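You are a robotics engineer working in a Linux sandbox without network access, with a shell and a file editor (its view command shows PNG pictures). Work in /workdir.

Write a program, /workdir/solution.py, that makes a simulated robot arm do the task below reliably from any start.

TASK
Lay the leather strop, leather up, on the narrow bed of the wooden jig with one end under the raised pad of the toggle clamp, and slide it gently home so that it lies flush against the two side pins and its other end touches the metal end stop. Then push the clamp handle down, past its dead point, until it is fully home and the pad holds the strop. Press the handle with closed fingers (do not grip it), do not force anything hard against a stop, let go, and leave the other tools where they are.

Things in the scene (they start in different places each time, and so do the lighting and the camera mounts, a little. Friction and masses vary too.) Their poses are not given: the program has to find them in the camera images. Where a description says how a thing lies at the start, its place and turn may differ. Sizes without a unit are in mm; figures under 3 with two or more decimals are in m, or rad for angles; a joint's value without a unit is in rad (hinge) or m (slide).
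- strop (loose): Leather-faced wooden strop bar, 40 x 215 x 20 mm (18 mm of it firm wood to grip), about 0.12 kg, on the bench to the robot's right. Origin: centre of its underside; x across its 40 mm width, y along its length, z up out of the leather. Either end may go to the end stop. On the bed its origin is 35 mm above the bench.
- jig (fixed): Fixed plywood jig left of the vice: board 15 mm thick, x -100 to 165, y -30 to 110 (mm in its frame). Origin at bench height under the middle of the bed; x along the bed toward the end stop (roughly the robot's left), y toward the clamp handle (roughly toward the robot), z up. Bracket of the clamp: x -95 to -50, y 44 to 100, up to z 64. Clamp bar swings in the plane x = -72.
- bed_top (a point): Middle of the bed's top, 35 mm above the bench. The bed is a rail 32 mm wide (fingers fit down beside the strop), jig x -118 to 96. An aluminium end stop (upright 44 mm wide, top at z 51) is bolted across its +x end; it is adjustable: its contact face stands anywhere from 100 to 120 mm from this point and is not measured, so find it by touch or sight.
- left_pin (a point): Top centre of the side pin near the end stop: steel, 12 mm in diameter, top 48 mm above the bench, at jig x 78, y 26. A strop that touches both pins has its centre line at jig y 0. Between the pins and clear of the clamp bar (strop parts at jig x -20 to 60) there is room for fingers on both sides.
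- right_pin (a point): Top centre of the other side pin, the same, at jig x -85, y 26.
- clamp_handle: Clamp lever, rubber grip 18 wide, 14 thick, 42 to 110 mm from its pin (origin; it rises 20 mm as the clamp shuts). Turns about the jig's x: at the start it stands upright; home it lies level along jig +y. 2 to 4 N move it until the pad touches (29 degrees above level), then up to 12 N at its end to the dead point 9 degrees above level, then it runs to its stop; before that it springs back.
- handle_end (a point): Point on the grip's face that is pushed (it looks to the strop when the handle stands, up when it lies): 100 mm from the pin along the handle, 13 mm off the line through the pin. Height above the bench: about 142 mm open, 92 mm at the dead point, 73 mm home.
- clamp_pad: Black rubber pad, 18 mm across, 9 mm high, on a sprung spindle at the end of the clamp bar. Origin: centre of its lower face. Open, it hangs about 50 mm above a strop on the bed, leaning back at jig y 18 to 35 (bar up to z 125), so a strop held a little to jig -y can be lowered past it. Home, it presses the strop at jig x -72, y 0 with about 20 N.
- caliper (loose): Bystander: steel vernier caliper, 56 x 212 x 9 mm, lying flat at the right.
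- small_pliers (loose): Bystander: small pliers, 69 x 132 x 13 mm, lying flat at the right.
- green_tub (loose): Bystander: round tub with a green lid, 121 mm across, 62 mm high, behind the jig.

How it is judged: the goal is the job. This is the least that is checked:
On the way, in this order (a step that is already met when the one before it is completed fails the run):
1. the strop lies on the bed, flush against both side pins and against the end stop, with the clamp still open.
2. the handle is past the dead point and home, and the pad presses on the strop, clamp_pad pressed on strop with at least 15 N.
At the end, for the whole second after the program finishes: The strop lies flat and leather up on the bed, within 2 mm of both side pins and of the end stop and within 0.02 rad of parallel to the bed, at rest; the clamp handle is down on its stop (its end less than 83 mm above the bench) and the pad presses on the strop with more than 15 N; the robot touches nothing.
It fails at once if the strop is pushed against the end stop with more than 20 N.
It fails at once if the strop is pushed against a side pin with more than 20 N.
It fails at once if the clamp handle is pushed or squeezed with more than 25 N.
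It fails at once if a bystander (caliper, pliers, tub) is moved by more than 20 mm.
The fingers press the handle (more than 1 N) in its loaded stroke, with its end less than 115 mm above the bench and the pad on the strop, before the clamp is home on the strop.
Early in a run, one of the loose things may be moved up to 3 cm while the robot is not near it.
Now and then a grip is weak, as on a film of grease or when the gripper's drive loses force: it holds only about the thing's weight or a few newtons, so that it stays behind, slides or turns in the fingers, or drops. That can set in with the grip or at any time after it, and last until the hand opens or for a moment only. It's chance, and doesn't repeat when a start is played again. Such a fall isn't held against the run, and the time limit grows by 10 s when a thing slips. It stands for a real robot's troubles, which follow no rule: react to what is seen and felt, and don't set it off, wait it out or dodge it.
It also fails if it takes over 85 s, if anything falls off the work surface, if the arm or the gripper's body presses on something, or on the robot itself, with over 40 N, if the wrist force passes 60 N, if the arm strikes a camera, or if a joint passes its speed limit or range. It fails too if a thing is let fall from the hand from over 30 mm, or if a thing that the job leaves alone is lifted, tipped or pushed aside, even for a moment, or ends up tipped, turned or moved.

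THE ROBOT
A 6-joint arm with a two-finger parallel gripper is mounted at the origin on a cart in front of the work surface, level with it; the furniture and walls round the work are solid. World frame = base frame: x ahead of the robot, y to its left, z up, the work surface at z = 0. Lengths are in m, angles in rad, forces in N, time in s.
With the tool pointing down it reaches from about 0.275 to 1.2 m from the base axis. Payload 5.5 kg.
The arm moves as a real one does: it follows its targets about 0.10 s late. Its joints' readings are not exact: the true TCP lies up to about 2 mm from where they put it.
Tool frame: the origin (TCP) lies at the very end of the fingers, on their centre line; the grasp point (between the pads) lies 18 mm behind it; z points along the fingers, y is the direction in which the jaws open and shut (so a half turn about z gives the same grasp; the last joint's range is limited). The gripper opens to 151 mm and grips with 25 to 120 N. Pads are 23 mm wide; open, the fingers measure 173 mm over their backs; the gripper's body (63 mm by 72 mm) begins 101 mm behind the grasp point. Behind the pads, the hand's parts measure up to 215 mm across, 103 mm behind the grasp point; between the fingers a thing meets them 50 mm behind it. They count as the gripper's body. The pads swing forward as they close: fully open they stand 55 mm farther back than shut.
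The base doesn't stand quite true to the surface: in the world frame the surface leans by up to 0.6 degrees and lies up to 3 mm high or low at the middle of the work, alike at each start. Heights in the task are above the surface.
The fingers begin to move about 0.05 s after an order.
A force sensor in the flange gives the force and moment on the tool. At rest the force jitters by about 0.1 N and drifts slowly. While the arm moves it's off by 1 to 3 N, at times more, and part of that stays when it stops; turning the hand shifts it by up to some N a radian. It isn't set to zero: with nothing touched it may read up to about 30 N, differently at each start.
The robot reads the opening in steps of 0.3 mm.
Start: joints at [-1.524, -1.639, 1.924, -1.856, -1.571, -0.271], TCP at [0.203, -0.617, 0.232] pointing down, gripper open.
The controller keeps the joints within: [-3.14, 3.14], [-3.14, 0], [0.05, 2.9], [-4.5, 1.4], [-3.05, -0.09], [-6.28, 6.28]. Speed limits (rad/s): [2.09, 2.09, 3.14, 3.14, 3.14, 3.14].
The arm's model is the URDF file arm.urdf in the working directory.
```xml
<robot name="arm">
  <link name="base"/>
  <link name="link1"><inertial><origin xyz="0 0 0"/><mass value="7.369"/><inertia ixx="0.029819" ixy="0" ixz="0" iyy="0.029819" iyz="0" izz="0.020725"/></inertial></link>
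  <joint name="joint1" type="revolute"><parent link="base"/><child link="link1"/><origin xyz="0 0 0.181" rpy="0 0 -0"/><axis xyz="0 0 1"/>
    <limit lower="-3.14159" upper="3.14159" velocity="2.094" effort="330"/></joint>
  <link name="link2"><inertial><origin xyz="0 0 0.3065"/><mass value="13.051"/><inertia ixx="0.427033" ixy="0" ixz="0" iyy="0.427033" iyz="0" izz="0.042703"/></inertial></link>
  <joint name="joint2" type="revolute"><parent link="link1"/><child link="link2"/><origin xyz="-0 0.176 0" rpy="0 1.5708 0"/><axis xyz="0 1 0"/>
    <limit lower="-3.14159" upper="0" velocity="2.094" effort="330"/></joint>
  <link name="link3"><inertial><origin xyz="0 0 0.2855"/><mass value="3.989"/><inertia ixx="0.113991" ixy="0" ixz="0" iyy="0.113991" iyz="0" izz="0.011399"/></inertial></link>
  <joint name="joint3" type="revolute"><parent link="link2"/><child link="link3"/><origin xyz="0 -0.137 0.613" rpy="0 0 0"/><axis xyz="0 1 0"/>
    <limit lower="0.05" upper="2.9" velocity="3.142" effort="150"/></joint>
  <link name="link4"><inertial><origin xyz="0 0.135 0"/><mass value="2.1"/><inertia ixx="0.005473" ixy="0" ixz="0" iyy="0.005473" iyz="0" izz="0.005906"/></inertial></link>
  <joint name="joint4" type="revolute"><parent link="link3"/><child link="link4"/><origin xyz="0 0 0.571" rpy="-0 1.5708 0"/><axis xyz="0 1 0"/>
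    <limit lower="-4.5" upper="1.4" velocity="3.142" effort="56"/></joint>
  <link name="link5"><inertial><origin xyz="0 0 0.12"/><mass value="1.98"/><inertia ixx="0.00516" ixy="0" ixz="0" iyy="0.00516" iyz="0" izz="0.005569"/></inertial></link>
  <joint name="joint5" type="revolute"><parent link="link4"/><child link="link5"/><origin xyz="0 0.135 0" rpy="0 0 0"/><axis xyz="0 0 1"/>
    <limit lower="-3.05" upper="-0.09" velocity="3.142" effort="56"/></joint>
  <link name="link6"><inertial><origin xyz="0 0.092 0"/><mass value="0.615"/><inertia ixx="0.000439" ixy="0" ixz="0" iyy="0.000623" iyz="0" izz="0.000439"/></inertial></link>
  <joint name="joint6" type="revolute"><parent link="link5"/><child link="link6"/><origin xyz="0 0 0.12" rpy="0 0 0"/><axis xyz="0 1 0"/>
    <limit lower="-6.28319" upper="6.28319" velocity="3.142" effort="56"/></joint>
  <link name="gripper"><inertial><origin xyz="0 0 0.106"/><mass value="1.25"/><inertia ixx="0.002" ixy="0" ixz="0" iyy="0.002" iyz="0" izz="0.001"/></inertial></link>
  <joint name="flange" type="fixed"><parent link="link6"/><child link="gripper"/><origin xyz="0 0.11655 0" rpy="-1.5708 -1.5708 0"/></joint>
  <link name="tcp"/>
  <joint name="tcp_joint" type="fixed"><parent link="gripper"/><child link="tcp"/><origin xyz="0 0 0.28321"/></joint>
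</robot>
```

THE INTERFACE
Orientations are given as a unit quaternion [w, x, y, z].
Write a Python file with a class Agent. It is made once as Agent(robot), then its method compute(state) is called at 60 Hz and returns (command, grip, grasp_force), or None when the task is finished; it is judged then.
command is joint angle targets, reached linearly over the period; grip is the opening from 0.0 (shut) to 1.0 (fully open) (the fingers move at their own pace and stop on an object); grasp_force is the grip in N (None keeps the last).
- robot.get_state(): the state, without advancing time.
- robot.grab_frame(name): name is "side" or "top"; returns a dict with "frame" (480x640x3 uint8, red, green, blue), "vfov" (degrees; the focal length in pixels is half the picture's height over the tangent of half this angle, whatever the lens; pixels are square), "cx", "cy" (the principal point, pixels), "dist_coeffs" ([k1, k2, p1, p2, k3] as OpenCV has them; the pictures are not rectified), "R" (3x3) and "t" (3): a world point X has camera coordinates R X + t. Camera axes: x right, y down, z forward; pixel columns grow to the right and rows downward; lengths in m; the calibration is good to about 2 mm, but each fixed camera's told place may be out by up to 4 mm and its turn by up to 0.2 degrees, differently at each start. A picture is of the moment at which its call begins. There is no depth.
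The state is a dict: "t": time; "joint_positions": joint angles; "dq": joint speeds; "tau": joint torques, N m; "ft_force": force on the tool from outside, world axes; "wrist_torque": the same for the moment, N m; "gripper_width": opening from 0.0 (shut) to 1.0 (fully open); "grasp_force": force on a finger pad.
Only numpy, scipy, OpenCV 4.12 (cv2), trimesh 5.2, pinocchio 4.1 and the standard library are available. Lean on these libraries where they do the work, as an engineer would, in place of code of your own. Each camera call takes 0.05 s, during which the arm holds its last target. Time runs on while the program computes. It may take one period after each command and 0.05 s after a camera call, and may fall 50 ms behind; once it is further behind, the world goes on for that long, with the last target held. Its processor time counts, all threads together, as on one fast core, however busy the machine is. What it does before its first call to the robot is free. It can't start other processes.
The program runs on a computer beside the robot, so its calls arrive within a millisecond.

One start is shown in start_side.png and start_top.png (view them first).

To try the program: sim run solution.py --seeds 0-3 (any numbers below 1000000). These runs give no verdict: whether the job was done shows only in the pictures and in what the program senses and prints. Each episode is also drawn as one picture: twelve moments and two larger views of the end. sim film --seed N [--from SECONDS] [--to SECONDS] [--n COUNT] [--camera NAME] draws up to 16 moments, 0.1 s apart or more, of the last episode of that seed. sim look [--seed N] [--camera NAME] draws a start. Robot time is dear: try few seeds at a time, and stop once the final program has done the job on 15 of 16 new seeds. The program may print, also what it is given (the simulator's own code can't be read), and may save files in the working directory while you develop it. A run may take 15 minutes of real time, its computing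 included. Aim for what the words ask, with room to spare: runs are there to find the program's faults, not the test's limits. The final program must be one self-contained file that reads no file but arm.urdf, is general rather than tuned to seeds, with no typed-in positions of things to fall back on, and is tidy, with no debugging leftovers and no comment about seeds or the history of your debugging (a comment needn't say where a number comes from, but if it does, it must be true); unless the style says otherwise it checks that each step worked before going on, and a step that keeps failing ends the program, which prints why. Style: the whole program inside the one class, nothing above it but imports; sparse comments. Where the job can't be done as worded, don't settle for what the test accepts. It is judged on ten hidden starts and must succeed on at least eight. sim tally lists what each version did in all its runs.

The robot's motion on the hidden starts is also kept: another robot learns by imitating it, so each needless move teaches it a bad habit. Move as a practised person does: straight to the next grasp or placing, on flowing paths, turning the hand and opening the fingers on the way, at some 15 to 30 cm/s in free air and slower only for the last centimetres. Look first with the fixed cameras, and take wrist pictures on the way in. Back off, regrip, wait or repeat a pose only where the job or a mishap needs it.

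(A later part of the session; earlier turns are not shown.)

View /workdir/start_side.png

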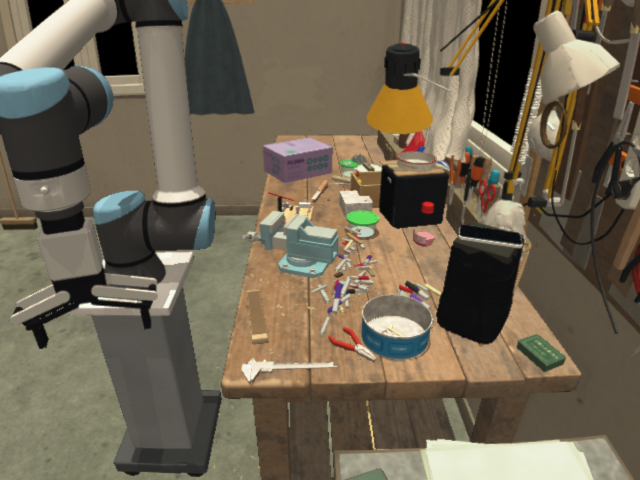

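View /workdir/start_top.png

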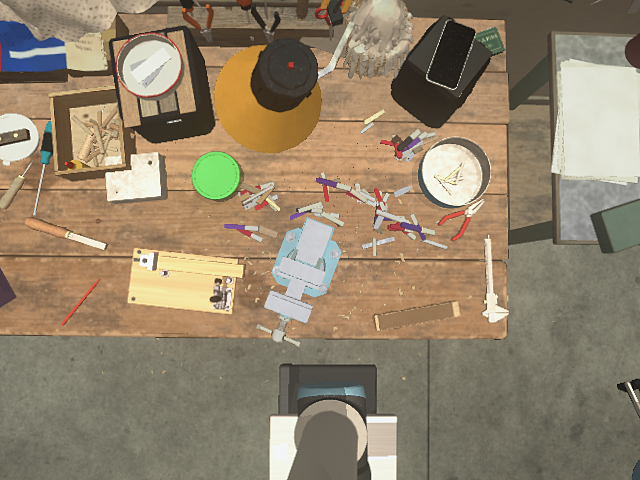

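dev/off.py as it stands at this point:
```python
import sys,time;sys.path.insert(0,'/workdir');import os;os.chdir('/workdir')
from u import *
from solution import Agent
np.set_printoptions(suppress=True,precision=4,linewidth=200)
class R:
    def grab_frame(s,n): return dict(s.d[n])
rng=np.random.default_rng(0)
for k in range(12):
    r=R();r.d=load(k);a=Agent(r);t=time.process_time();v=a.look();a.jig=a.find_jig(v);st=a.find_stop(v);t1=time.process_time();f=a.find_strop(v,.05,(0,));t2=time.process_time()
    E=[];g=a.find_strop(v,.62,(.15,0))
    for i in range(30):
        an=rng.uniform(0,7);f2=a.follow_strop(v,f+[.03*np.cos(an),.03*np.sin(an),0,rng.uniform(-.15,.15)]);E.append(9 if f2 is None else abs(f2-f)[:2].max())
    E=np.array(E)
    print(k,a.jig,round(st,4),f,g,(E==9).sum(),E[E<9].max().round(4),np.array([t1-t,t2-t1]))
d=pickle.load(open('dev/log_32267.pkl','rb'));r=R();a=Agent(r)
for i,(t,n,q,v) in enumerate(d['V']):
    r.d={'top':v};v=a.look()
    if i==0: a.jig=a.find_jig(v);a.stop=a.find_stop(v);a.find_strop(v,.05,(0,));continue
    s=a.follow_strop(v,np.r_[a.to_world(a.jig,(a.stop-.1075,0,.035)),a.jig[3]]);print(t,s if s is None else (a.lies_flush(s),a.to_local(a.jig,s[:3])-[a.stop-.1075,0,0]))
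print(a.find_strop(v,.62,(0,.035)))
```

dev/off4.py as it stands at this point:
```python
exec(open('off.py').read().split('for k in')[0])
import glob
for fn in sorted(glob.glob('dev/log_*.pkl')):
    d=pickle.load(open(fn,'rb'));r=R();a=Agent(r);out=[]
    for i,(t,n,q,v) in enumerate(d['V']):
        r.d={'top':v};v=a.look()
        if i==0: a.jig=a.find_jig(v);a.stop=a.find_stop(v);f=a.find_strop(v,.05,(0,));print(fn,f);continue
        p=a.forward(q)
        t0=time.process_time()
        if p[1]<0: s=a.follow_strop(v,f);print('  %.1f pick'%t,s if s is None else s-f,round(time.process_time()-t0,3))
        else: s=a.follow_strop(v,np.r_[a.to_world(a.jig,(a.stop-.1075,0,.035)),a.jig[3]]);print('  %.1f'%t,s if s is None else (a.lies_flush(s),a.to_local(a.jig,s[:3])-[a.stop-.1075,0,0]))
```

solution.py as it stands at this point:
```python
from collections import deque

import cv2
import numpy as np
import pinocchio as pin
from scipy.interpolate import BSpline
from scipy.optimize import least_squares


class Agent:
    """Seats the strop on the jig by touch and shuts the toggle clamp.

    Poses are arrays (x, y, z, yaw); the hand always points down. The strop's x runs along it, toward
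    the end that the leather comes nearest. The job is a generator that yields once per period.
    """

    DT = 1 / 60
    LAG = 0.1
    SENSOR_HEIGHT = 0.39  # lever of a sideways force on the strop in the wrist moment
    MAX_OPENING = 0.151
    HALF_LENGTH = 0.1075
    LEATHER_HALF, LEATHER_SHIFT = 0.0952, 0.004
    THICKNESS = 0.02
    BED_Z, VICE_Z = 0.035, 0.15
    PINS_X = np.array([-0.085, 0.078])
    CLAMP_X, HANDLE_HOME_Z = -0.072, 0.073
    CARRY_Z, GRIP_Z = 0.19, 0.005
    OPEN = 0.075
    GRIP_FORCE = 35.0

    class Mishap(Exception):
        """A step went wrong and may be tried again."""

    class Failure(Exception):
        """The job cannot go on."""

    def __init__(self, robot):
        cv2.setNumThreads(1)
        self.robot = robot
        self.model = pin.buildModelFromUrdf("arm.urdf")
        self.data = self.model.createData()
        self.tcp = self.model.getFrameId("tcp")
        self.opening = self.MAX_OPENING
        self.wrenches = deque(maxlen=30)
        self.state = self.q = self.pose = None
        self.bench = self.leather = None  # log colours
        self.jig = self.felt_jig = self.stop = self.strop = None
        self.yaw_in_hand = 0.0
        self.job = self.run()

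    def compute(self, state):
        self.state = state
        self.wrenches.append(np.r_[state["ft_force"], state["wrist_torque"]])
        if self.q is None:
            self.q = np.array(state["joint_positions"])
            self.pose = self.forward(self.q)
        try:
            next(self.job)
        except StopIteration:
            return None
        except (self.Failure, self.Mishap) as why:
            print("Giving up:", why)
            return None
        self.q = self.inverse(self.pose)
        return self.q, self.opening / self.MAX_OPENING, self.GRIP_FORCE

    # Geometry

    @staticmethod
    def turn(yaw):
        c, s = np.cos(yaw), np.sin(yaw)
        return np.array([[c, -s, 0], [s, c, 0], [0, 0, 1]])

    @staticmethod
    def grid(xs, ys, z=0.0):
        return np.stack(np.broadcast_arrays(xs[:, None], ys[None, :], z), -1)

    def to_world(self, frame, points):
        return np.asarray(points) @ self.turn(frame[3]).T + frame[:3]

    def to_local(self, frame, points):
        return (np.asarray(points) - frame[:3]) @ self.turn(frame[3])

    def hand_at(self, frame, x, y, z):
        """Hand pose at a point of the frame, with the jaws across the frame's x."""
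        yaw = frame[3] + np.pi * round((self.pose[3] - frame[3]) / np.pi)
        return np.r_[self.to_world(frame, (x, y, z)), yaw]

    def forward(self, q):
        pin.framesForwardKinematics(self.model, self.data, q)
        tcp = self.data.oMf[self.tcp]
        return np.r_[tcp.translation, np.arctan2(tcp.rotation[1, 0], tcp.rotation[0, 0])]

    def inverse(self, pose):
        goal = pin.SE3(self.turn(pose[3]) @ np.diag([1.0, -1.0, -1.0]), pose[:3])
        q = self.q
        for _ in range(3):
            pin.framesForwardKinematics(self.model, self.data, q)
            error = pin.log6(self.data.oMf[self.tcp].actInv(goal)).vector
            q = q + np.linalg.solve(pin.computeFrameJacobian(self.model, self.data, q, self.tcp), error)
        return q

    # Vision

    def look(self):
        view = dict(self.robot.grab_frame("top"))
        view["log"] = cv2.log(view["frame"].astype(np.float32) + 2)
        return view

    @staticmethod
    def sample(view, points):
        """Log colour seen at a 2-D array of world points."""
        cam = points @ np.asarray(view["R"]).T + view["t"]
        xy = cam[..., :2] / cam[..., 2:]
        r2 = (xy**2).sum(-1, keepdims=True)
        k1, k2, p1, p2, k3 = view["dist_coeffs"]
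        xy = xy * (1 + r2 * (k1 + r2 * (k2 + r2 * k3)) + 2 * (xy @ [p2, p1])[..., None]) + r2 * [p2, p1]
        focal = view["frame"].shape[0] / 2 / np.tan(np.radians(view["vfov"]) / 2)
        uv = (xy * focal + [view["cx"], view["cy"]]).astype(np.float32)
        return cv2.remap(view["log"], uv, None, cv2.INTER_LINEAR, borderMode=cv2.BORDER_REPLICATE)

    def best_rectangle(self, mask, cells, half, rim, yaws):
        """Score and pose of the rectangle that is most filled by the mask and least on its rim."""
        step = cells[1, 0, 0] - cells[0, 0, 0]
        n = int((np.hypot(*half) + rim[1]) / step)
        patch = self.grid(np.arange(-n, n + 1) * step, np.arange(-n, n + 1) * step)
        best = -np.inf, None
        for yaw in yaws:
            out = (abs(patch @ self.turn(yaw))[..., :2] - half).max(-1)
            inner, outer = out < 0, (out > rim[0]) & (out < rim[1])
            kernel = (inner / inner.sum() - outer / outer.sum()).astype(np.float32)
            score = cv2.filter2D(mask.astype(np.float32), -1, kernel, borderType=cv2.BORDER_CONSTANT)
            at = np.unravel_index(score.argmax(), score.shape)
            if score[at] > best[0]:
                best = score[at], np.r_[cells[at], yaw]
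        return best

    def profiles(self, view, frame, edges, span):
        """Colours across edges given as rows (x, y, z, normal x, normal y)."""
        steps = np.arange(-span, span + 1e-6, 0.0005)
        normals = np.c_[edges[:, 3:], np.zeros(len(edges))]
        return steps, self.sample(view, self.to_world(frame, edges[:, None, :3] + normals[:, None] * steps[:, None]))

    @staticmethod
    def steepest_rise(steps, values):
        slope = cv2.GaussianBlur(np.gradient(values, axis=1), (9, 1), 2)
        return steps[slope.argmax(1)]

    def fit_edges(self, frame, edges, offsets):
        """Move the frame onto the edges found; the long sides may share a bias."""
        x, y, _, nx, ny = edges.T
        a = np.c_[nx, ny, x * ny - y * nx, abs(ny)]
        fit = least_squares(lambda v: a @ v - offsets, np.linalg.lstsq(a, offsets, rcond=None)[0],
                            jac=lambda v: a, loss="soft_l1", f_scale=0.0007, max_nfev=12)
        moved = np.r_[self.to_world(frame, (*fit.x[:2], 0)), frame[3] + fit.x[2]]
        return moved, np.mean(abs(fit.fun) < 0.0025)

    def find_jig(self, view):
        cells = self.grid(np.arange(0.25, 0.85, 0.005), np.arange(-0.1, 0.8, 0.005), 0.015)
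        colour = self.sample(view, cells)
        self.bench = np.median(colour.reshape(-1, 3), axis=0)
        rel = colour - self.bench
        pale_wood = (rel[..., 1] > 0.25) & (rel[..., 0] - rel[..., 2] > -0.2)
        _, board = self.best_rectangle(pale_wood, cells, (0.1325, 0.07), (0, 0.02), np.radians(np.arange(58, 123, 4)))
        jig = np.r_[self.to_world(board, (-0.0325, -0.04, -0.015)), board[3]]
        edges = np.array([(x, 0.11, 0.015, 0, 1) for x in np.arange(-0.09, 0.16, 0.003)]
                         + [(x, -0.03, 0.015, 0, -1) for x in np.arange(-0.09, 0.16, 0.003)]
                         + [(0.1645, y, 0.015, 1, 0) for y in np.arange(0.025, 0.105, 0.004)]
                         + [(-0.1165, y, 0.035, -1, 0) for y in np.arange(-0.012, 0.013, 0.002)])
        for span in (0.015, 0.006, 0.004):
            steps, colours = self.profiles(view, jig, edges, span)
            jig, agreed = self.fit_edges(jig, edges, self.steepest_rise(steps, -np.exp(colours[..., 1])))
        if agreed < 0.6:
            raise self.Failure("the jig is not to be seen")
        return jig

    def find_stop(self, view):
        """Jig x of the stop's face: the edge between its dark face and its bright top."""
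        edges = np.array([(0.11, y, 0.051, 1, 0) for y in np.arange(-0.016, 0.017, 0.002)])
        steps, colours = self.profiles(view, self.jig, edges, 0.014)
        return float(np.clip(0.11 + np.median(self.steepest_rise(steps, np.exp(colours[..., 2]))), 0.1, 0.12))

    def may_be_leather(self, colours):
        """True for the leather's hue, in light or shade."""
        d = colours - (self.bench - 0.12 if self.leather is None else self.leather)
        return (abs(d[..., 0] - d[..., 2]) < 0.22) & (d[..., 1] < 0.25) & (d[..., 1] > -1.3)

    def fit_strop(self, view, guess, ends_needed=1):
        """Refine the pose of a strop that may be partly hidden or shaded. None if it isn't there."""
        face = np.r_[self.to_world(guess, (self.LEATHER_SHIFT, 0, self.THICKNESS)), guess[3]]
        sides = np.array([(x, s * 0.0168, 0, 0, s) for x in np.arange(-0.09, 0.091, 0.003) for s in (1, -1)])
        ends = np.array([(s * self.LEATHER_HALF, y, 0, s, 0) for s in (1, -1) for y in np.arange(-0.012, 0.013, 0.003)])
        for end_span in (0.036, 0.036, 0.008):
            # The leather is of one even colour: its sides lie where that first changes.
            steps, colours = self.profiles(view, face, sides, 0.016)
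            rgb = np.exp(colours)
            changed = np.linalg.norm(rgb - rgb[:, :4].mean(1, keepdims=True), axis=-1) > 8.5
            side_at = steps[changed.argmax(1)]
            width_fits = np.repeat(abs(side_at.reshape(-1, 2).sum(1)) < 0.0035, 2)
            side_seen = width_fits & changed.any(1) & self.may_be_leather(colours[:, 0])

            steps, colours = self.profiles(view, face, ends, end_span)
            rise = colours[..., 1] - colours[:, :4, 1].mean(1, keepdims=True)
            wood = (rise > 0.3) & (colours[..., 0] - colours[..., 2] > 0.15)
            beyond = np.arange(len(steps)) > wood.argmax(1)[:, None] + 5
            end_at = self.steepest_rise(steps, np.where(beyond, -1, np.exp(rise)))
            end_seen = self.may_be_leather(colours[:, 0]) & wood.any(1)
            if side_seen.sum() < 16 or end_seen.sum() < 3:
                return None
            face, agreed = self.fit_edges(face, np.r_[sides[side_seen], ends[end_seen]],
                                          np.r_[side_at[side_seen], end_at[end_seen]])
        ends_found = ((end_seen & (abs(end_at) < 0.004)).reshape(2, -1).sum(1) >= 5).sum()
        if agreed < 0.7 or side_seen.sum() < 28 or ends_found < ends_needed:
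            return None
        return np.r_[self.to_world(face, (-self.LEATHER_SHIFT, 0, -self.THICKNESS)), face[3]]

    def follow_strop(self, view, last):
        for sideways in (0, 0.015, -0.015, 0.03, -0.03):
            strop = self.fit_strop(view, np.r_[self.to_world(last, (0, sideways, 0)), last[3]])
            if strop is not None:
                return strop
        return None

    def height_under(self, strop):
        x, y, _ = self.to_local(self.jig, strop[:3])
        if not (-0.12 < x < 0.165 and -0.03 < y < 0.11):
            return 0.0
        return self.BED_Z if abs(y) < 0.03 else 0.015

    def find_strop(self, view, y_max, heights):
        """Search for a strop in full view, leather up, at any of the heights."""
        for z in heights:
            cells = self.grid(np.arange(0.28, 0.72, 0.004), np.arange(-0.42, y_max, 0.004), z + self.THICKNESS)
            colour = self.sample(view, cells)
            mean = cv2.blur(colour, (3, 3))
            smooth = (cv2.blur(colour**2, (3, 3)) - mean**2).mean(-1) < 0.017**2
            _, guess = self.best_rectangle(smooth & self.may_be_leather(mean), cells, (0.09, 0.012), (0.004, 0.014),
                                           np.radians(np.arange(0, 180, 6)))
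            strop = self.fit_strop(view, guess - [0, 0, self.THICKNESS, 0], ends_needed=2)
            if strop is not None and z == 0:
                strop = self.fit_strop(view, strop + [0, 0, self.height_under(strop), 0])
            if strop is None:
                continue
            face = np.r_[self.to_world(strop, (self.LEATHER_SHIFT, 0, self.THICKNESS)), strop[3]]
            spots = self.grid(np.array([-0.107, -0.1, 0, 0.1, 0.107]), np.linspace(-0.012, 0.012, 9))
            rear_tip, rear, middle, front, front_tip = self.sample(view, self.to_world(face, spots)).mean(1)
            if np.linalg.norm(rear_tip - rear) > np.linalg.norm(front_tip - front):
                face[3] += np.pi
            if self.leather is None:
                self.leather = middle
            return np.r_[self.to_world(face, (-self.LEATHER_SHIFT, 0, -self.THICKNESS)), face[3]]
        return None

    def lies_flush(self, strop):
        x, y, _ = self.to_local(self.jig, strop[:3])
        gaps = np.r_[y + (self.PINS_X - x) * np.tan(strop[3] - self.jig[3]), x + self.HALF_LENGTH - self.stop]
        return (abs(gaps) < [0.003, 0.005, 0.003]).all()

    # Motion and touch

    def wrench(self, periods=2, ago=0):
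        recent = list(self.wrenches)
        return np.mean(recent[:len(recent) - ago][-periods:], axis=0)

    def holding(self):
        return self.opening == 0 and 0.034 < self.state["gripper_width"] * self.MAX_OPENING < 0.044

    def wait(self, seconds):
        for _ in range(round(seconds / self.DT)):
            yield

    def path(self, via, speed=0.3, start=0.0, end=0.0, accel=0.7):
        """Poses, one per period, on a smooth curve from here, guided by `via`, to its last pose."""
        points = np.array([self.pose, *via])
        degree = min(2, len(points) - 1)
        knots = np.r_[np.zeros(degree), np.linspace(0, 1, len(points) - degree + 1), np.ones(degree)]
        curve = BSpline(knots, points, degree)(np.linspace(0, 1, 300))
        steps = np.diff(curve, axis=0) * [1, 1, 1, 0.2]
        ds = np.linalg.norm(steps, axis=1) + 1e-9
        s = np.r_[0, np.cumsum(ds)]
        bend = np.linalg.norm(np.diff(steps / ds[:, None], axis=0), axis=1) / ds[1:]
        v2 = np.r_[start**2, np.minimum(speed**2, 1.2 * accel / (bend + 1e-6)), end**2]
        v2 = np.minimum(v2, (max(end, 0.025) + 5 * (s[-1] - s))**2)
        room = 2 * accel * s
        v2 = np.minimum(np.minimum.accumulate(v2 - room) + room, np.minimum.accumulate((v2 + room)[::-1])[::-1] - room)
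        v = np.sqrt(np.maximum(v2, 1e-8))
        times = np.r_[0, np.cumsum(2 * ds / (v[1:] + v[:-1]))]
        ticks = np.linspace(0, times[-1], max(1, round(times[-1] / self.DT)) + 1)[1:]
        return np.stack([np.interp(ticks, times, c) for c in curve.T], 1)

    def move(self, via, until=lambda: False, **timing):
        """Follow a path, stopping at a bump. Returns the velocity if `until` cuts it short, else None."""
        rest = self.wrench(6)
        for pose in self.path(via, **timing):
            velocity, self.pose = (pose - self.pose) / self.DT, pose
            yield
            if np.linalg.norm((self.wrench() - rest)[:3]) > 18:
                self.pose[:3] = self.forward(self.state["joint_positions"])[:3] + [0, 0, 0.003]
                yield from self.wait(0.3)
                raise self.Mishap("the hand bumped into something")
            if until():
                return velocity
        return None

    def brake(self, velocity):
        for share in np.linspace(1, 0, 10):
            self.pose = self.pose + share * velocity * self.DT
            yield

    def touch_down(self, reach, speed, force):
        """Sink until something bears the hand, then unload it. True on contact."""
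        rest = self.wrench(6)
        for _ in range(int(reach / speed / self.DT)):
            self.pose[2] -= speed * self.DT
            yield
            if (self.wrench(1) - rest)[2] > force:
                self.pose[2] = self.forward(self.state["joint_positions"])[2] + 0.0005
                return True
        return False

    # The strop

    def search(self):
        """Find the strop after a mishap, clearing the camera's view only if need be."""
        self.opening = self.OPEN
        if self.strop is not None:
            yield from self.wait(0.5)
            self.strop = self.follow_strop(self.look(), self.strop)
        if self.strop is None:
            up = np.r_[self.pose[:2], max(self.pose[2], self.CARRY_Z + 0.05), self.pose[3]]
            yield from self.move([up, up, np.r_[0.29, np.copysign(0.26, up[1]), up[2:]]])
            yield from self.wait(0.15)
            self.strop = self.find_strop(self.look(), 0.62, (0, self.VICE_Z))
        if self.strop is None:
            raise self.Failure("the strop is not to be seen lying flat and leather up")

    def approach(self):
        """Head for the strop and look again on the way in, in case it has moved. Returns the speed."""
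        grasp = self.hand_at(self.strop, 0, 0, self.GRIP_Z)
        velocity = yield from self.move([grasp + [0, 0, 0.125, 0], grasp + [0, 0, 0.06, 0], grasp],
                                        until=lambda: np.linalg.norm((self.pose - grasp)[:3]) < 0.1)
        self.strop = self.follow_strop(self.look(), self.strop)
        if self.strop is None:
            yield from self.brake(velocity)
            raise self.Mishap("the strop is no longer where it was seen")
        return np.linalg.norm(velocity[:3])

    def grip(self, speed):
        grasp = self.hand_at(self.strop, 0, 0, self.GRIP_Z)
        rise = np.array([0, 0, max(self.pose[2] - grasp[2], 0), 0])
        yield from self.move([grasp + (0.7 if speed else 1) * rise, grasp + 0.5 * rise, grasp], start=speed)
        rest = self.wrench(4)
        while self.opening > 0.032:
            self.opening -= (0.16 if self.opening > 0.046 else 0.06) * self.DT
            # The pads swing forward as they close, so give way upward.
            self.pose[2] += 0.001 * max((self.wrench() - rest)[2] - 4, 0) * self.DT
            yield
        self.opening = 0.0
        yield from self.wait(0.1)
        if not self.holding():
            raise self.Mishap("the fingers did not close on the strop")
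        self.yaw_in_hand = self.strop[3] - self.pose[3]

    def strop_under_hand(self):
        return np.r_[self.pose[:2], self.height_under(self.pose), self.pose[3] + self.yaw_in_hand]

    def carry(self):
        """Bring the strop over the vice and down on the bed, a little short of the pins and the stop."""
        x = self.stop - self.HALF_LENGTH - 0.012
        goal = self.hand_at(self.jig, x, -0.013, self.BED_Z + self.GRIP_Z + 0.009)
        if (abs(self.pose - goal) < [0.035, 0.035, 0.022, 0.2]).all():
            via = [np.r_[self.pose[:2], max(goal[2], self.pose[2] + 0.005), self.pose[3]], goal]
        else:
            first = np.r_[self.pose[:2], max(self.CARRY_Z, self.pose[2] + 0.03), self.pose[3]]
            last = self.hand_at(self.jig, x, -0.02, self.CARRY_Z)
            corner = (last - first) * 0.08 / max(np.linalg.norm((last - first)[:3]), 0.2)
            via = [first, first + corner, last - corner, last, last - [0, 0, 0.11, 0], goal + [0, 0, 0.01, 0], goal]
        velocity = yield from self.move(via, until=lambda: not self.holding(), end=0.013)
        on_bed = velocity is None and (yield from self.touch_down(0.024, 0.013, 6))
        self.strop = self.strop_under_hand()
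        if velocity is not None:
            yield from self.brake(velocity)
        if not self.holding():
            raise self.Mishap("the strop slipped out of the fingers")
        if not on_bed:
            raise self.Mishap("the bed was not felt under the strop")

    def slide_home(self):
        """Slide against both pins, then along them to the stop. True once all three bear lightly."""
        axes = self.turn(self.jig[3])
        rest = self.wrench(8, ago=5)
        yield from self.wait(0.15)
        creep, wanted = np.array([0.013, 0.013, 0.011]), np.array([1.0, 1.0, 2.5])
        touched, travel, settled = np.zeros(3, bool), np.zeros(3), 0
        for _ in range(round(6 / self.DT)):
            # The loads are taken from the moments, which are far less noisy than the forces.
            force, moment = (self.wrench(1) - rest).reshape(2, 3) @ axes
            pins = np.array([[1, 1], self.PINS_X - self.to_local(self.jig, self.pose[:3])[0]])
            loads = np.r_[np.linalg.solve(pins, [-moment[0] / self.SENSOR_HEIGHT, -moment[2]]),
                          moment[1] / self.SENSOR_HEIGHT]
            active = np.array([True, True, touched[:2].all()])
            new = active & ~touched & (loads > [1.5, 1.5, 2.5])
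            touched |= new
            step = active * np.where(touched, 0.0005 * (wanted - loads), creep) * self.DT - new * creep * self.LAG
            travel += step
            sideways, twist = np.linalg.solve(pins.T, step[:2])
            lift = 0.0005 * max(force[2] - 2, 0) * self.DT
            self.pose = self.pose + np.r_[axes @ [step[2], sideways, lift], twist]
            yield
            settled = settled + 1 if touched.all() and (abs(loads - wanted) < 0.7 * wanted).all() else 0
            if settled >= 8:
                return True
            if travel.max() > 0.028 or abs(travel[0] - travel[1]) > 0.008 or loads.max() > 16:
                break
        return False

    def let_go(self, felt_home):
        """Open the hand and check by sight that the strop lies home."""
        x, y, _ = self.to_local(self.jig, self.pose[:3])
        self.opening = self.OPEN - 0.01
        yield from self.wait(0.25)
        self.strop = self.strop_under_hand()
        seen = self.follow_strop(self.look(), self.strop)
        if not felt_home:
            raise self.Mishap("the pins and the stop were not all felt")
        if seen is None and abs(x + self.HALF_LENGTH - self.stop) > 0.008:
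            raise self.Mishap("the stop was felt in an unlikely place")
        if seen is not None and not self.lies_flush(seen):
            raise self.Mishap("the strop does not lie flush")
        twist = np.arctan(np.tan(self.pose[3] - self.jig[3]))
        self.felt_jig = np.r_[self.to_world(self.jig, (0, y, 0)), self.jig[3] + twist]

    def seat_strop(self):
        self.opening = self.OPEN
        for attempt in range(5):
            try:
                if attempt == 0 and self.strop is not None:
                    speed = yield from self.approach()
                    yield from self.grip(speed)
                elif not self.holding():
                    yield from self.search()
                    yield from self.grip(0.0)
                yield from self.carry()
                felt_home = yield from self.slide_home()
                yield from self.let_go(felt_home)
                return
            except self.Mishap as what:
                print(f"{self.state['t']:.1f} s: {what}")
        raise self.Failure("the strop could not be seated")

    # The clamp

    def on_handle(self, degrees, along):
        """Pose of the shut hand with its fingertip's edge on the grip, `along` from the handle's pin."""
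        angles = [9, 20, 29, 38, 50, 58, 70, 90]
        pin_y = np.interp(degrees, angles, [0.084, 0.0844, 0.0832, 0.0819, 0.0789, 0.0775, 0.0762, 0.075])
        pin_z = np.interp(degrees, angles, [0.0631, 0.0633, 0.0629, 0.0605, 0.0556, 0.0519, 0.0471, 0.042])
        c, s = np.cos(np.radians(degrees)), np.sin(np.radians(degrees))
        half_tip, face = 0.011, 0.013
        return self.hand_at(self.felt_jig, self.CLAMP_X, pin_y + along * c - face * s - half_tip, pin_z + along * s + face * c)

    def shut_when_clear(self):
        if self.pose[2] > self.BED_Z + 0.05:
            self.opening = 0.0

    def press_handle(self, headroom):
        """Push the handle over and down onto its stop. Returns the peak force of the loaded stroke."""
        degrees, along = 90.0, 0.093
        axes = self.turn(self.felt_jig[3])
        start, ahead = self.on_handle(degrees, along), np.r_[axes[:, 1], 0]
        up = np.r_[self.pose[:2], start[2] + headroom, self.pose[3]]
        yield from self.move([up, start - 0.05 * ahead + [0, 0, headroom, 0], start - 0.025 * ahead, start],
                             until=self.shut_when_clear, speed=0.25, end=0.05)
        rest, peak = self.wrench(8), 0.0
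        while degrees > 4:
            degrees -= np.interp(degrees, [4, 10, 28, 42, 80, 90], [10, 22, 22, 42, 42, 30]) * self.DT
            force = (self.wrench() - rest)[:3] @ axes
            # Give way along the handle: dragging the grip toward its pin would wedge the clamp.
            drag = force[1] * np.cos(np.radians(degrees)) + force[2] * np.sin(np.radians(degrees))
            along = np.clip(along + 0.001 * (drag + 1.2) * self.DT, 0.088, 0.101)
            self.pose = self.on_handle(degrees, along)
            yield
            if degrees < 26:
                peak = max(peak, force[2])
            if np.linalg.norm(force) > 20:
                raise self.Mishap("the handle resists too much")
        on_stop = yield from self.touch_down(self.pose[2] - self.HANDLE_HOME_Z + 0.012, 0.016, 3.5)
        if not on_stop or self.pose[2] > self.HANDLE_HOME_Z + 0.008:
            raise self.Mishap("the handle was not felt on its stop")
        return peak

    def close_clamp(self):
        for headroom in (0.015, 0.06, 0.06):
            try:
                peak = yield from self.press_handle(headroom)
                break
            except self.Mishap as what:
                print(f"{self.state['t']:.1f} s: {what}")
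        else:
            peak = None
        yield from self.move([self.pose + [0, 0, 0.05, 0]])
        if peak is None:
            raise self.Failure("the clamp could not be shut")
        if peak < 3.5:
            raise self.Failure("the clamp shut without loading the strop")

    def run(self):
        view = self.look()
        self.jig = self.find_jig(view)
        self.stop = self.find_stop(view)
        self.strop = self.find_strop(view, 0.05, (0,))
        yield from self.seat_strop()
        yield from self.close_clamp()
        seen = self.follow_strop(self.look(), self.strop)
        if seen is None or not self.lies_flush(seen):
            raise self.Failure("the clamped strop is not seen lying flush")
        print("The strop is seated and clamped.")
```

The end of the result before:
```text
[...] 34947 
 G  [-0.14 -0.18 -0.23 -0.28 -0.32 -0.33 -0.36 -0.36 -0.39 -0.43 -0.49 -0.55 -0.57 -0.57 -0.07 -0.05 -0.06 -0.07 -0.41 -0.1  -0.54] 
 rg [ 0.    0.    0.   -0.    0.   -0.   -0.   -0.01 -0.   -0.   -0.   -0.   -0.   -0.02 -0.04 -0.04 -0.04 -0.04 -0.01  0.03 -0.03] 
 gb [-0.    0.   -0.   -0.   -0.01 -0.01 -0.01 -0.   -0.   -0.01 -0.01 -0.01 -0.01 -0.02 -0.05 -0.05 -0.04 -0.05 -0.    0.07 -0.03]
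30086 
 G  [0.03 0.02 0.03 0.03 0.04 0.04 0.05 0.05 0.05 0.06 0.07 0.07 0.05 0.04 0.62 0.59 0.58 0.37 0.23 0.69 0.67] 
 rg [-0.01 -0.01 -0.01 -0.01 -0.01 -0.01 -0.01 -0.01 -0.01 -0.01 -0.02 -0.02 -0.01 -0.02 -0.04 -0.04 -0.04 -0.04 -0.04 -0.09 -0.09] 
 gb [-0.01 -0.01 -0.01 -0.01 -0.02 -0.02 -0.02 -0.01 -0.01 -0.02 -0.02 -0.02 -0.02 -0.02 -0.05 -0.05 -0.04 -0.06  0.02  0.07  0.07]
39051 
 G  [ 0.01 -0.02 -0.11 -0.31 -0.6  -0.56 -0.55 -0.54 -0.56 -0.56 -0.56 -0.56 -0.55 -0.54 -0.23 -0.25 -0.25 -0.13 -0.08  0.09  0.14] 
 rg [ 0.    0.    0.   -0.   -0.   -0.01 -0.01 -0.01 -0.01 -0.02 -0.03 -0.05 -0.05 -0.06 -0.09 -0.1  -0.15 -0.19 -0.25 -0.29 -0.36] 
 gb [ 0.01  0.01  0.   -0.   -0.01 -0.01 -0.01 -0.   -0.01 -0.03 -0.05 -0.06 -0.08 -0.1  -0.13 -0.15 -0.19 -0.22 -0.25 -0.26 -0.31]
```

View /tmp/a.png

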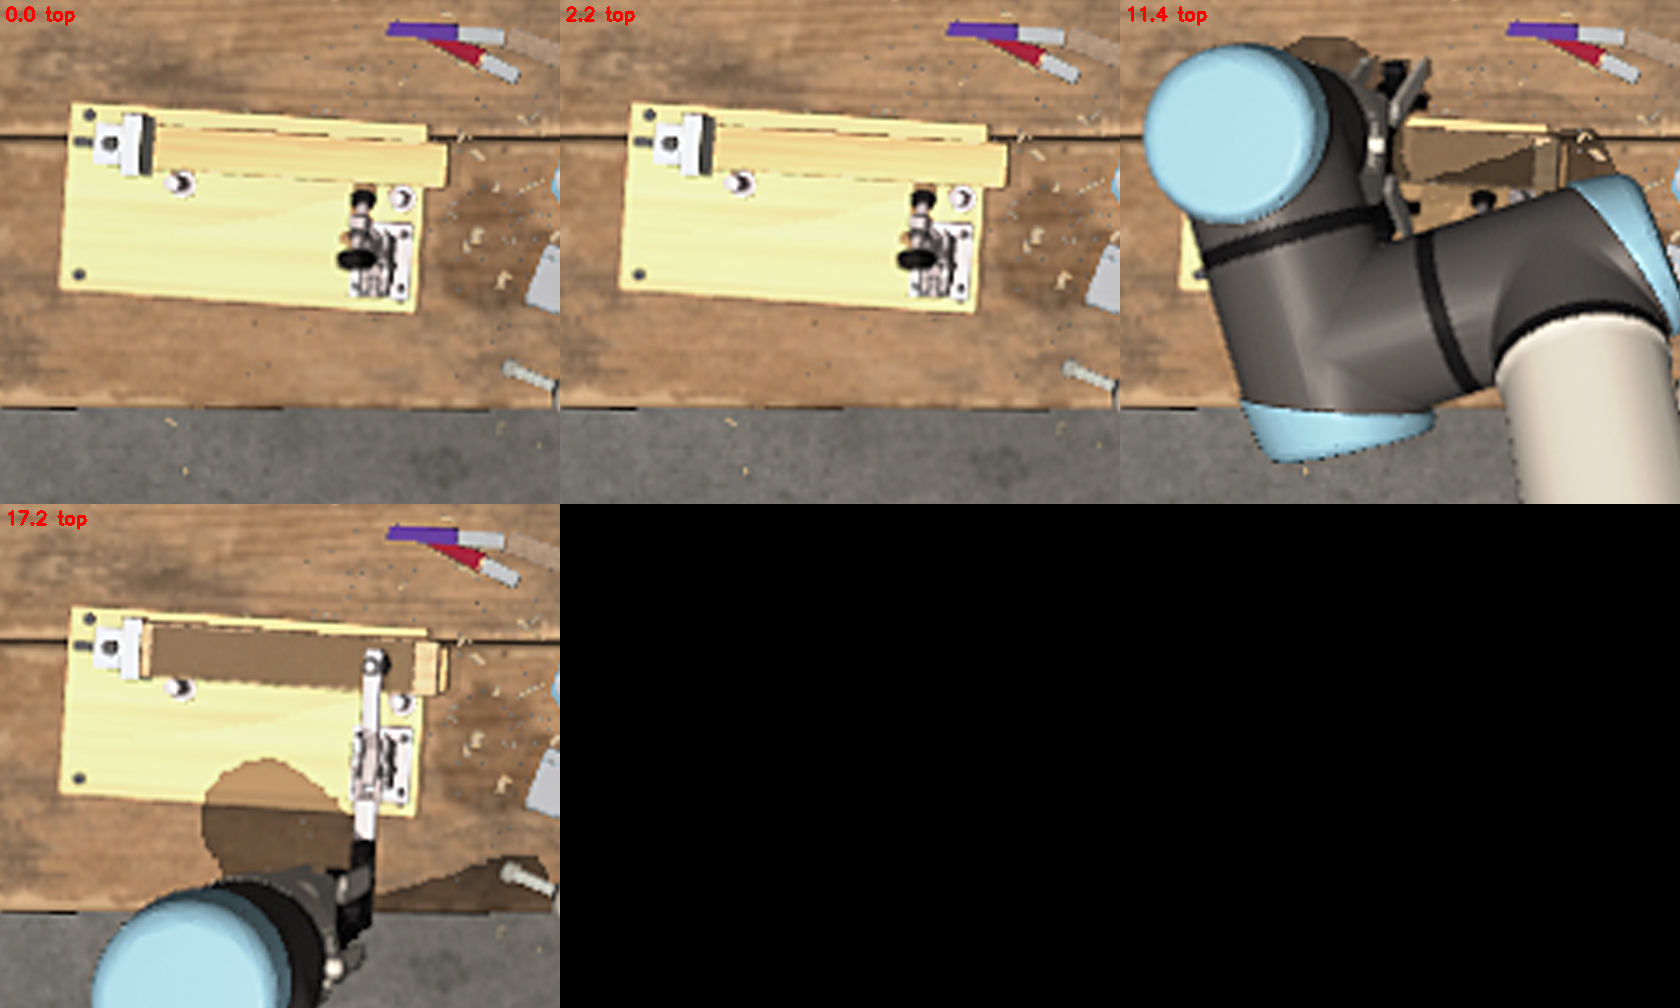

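```bash
cd /workdir; python3 - <<'E'
s=open('solution.py').read()
def rep(a,b):
    global s
    assert s.count(a)==1,a
    s=s.replace(a,b)
a=s.index("    def fit_strop");b=s.index("    def follow_strop")
s=s[:a]+'''    def leather_sides(self, view, face):
        """Side edges seen and their offsets. The leather is of one even colour; a side is where that ends."""
        edges = np.array([(x, s * 0.0168, 0, 0, s) for x in np.arange(-0.09, 0.091, 0.003) for s in (1, -1)])
        steps, colours = self.profiles(view, face, edges, 0.016)
        rgb = np.exp(colours)
        changed = np.linalg.norm(rgb - rgb[:, :4].mean(1, keepdims=True), axis=-1) > 8.5
        offsets = steps[changed.argmax(1)]
        width_fits = np.repeat(abs(offsets.reshape(-1, 2).sum(1)) < 0.0035, 2)
        seen = (width_fits | (abs(offsets) < 0.002)) & changed.any(1) & self.may_be_leather(colours[:, 0])
        return edges[seen], offsets[seen]

    def leather_ends(self, view, face, span):
        """End edges seen and their offsets. Bare wood is paler and, unlike a shadow's edge, less red."""
        found, offsets = [], []
        for s in (1, -1):
            edges = np.array([(s * self.LEATHER_HALF, y, 0, s, 0) for y in np.linspace(-0.012, 0.012, 13)])
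            steps, colours = self.profiles(view, face, edges, span + 0.003)
            colour = colours.mean(0)
            inner, outer = colour[:-12], colour[12:]
            step = outer - inner
            wood = (self.may_be_leather(inner) & (step[:, 1] > 0.3)
                    & (step[:, 0] - step[:, 2] < -0.035) & (step[:, 0] - step[:, 2] > -0.25))
            if wood.any():
                near = slice(wood.argmax(), wood.argmax() + 18)
                found.append((s * self.LEATHER_HALF, 0, 0, s, 0))
                offsets.append(self.steepest_rise(steps[near], np.exp(colour[None, near, 1]))[0])
        return np.reshape(found, (-1, 5)), np.array(offsets)

    def fit_strop(self, view, guess, ends_needed=1):
        """Refine the pose of a strop that may be partly hidden or shaded. None if it isn't there."""
        face = np.r_[self.to_world(guess, (self.LEATHER_SHIFT, 0, self.THICKNESS)), guess[3]]
        for span in (0.036, 0.036, 0.036, 0.004):
            sides, side_at = self.leather_sides(view, face)
            ends, end_at = self.leather_ends(view, face, span)
            if len(sides) < 16:
                return None
            face, agreed = self.fit_edges(face, np.r_[sides, ends], np.r_[side_at, end_at])
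        if agreed < 0.8 or len(sides) < 28 or len(ends) < ends_needed:
            return None
        return np.r_[self.to_world(face, (-self.LEATHER_SHIFT, 0, -self.THICKNESS)), face[3]]

'''+s[b:]
rep('''        """Move the frame onto the edges found; the long sides may share a bias."""
        x, y, _, nx, ny = edges.T
        a = np.c_[nx, ny, x * ny - y * nx, abs(ny)]
''','''        """Move the frame onto the edges found; the long sides may share a small bias."""
        x, y, _, nx, ny = edges.T
        a = np.r_[np.c_[nx, ny, x * ny - y * nx, abs(ny)], np.diag([0.01, 0, 0, 1])]
        offsets = np.r_[offsets, np.zeros(4)]
''')
rep("np.mean(abs(fit.fun) < 0.0025)","np.mean(abs(fit.fun[:-4]) < 0.0025)")
rep('''        grasp = self.hand_at(self.strop, 0, 0, self.GRIP_Z)
        rise =''','''        grasp = self.hand_at(self.strop, 0, 0, self.GRIP_Z)
        if self.strop[2] == self.BED_Z:
            # Close a little off centre, so that the fingers cannot squeeze the strop against the pins.
            jig, y_max = (self.jig, -0.008) if self.felt_jig is None else (self.felt_jig, -0.004)
            x, y, z = self.to_local(jig, grasp[:3])
            grasp[:3] = self.to_world(jig, (x, min(y, y_max), z - 0.002))
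        rise =''')
rep('''        goal = self.hand_at(self.jig, x, -0.013, self.BED_Z + self.GRIP_Z + 0.009)
        if (abs(self.pose - goal) < [0.035, 0.035, 0.022, 0.2]).all():
            via = [np.r_[self.pose[:2], max(goal[2], self.pose[2] + 0.005), self.pose[3]], goal]
        else:
''','''        jig, y = (self.jig, -0.0105) if self.felt_jig is None else (self.felt_jig, -0.005)
        goal = self.hand_at(jig, x, y, self.BED_Z + self.GRIP_Z + 0.009)
        if (abs(self.pose - goal) < [0.06, 0.06, 0.015, 0.2]).all() and self.height_under(self.pose) == self.BED_Z:
            goal[2] = self.pose[2] + 0.004
            via = [self.pose + [0, 0, 0.004, 0], goal]
        else:
''')
rep("self.touch_down(0.024, 0.013, 6)","self.touch_down(0.026, 0.013, 6)")
rep('''            yield
            settled =''','''            if active[2]:
                y = self.to_local(self.jig, self.pose[:3])[1]
                self.felt_jig = np.r_[self.to_world(self.jig, (0, y, 0)), self.jig[3] + np.tan(self.pose[3] - self.jig[3])]
            yield
            settled =''')
rep('''        twist = np.arctan(np.tan(self.pose[3] - self.jig[3]))
        self.felt_jig = np.r_[self.to_world(self.jig, (0, y, 0)), self.jig[3] + twist]
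''','')
rep('''        x, y, _ = self.to_local(self.jig, self.pose[:3])
        self.opening = self.OPEN - 0.01''','''        x = self.to_local(self.jig, self.pose[:3])[0]
        self.opening = self.OPEN - 0.01''')
open('solution.py','w').write(s)
E
cd dev; python3 off.py | cut -c1-130; python3 off4.py
```

```text
0 [0.4965 0.3227 0.     1.621 ] 0.114 [ 0.4135 -0.1404  0.      1.2454] [ 0.4135 -0.1404  0.      1.2454] 0 0.0002 [0.1725 0.2046]
1 [0.551  0.3905 0.     1.4884] 0.1025 [ 0.5089 -0.1717  0.      1.6128] [ 0.5089 -0.1717  0.      1.6128] 0 0.0002 [0.1315 0.19  
2 [0.4654 0.3486 0.     1.5935] 0.104 [ 0.4925 -0.2337  0.      1.6258] [ 0.4925 -0.2337  0.      1.6258] 0 0.0002 [0.1408 0.2066]
3 [0.4887 0.3316 0.     1.6073] 0.118 [ 0.4163 -0.1991  0.      1.3403] [ 0.4163 -0.1991  0.      1.3403] 0 0.0003 [0.1647 0.2247]
4 [0.5483 0.3212 0.     1.4408] 0.113 [ 0.4508 -0.2355  0.      1.8775] [ 0.4508 -0.2355  0.      1.8775] 0 0.0004 [0.1452 0.2269]
5 [0.5298 0.3495 0.     1.5037] 0.1025 [ 0.4102 -0.1612  0.      1.6312] [ 0.4102 -0.1612  0.      1.6312] 0 0.0002 [0.1516 0.2213
6 [0.5267 0.3009 0.     1.5333] 0.12 [ 0.4947 -0.2312  0.      1.1327] [ 0.4947 -0.2312  0.      1.1327] 0 0.0003 [0.2183 0.2267]
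7 [0.5386 0.3361 0.     1.4893] 0.1075 [ 0.4383 -0.2071  0.      0.9297] [ 0.4383 -0.2071  0.      0.9297] 0 0.0003 [0.1414 0.2093
8 [0.5493 0.3979 0.     1.6539] 0.1185 [ 0.4492 -0.2038  0.      1.3826] [ 0.4492 -0.2038  0.      1.3826] 0 0.0002 [0.1478 0.2046
9 [0.509  0.3153 0.     1.6606] 0.118 [ 0.4237 -0.239   0.      1.3809] [ 0.4237 -0.239   0.      1.3809] 0 0.0003 [0.1464 0.2115]
10 [0.4942 0.3476 0.     1.4264] 0.1045 [ 0.4449 -0.2186  0.      1.0425] [ 0.4449 -0.2186  0.      1.0425] 0 0.0004 [0.1333 0.187
11 [0.5283 0.3766 0.     1.6208] 0.118 [ 0.489  -0.235   0.      1.8375] [ 0.489  -0.235   0.      1.8375] 0 0.0002 [0.141  0.2232
15.6333 (np.True_, array([ 0.0005, -0.0004,  0.035 ]))
17.1 (np.True_, array([0.0005, 0.0002, 0.035 ]))
25.0833 None
None
dev/log_30086.pkl [ 0.4947 -0.2312  0.      1.1327]
  2.2 pick [0.001  0.0001 0.     0.0147] 0.018
  11.5 (np.True_, array([ 0.0005, -0.0006,  0.035 ]))
  17.3 None
dev/log_32125.pkl [ 0.4508 -0.2355  0.      1.8775]
  2.0 pick [-0.    -0.     0.    -0.002] 0.023
  12.2 (np.True_, array([-0.    , -0.0005,  0.035 ]))
  12.7 (np.True_, array([-0.    , -0.0006,  0.035 ]))
  18.9 (np.False_, array([-0.0375,  0.0004,  0.035 ]))
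  19.5 (np.False_, array([-0.0375,  0.0004,  0.035 ]))
  21.5 None
  24.3 None
dev/log_32267.pkl [ 0.4135 -0.1404  0.      1.2454]
  15.6 (np.True_, array([ 0.0005, -0.0004,  0.035 ]))
  17.1 (np.True_, array([0.0005, 0.0002, 0.035 ]))
  25.1 None
dev/log_33159.pkl [ 0.4163 -0.1991  0.      1.3403]
  2.2 pick [-0.0002  0.0001  0.     -0.0053] 0.018
  11.2 (np.True_, array([-0.001 ,  0.0004,  0.035 ]))
  17.0 (np.True_, array([-0.0002,  0.0007,  0.035 ]))
dev/log_34863.pkl [ 0.4925 -0.2337  0.      1.6258]
  2.2 pick [ 0.0209 -0.0084  0.     -0.0005] 0.043
  11.6 (np.True_, array([-0.0005, -0.0007,  0.035 ]))
  12.1 (np.True_, array([-0.0005, -0.0007,  0.035 ]))
  17.9 (np.False_, array([-0.0369,  0.0016,  0.035 ]))
  18.4 (np.False_, array([-0.0369,  0.0017,  0.035 ]))
  22.7 None
  23.3 None
  27.6 None
  28.1 None
  32.5 None
dev/log_34947.pkl [ 0.4102 -0.1612  0.      1.6312]
  2.2 pick [-0.0002 -0.      0.     -0.001 ] 0.017
  11.4 (np.True_, array([ 0.    , -0.0002,  0.035 ]))
  17.2 (np.True_, array([-0.0005, -0.0007,  0.035 ]))
dev/log_39051.pkl [ 0.5089 -0.1717  0.      1.6128]
  2.5 pick [ 0.0145  0.0111  0.     -0.0036] 0.018
  11.7 (np.True_, array([-0.0005,  0.0004,  0.035 ]))
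  27.2 (np.True_, array([-0.001 ,  0.0003,  0.035 ]))
```

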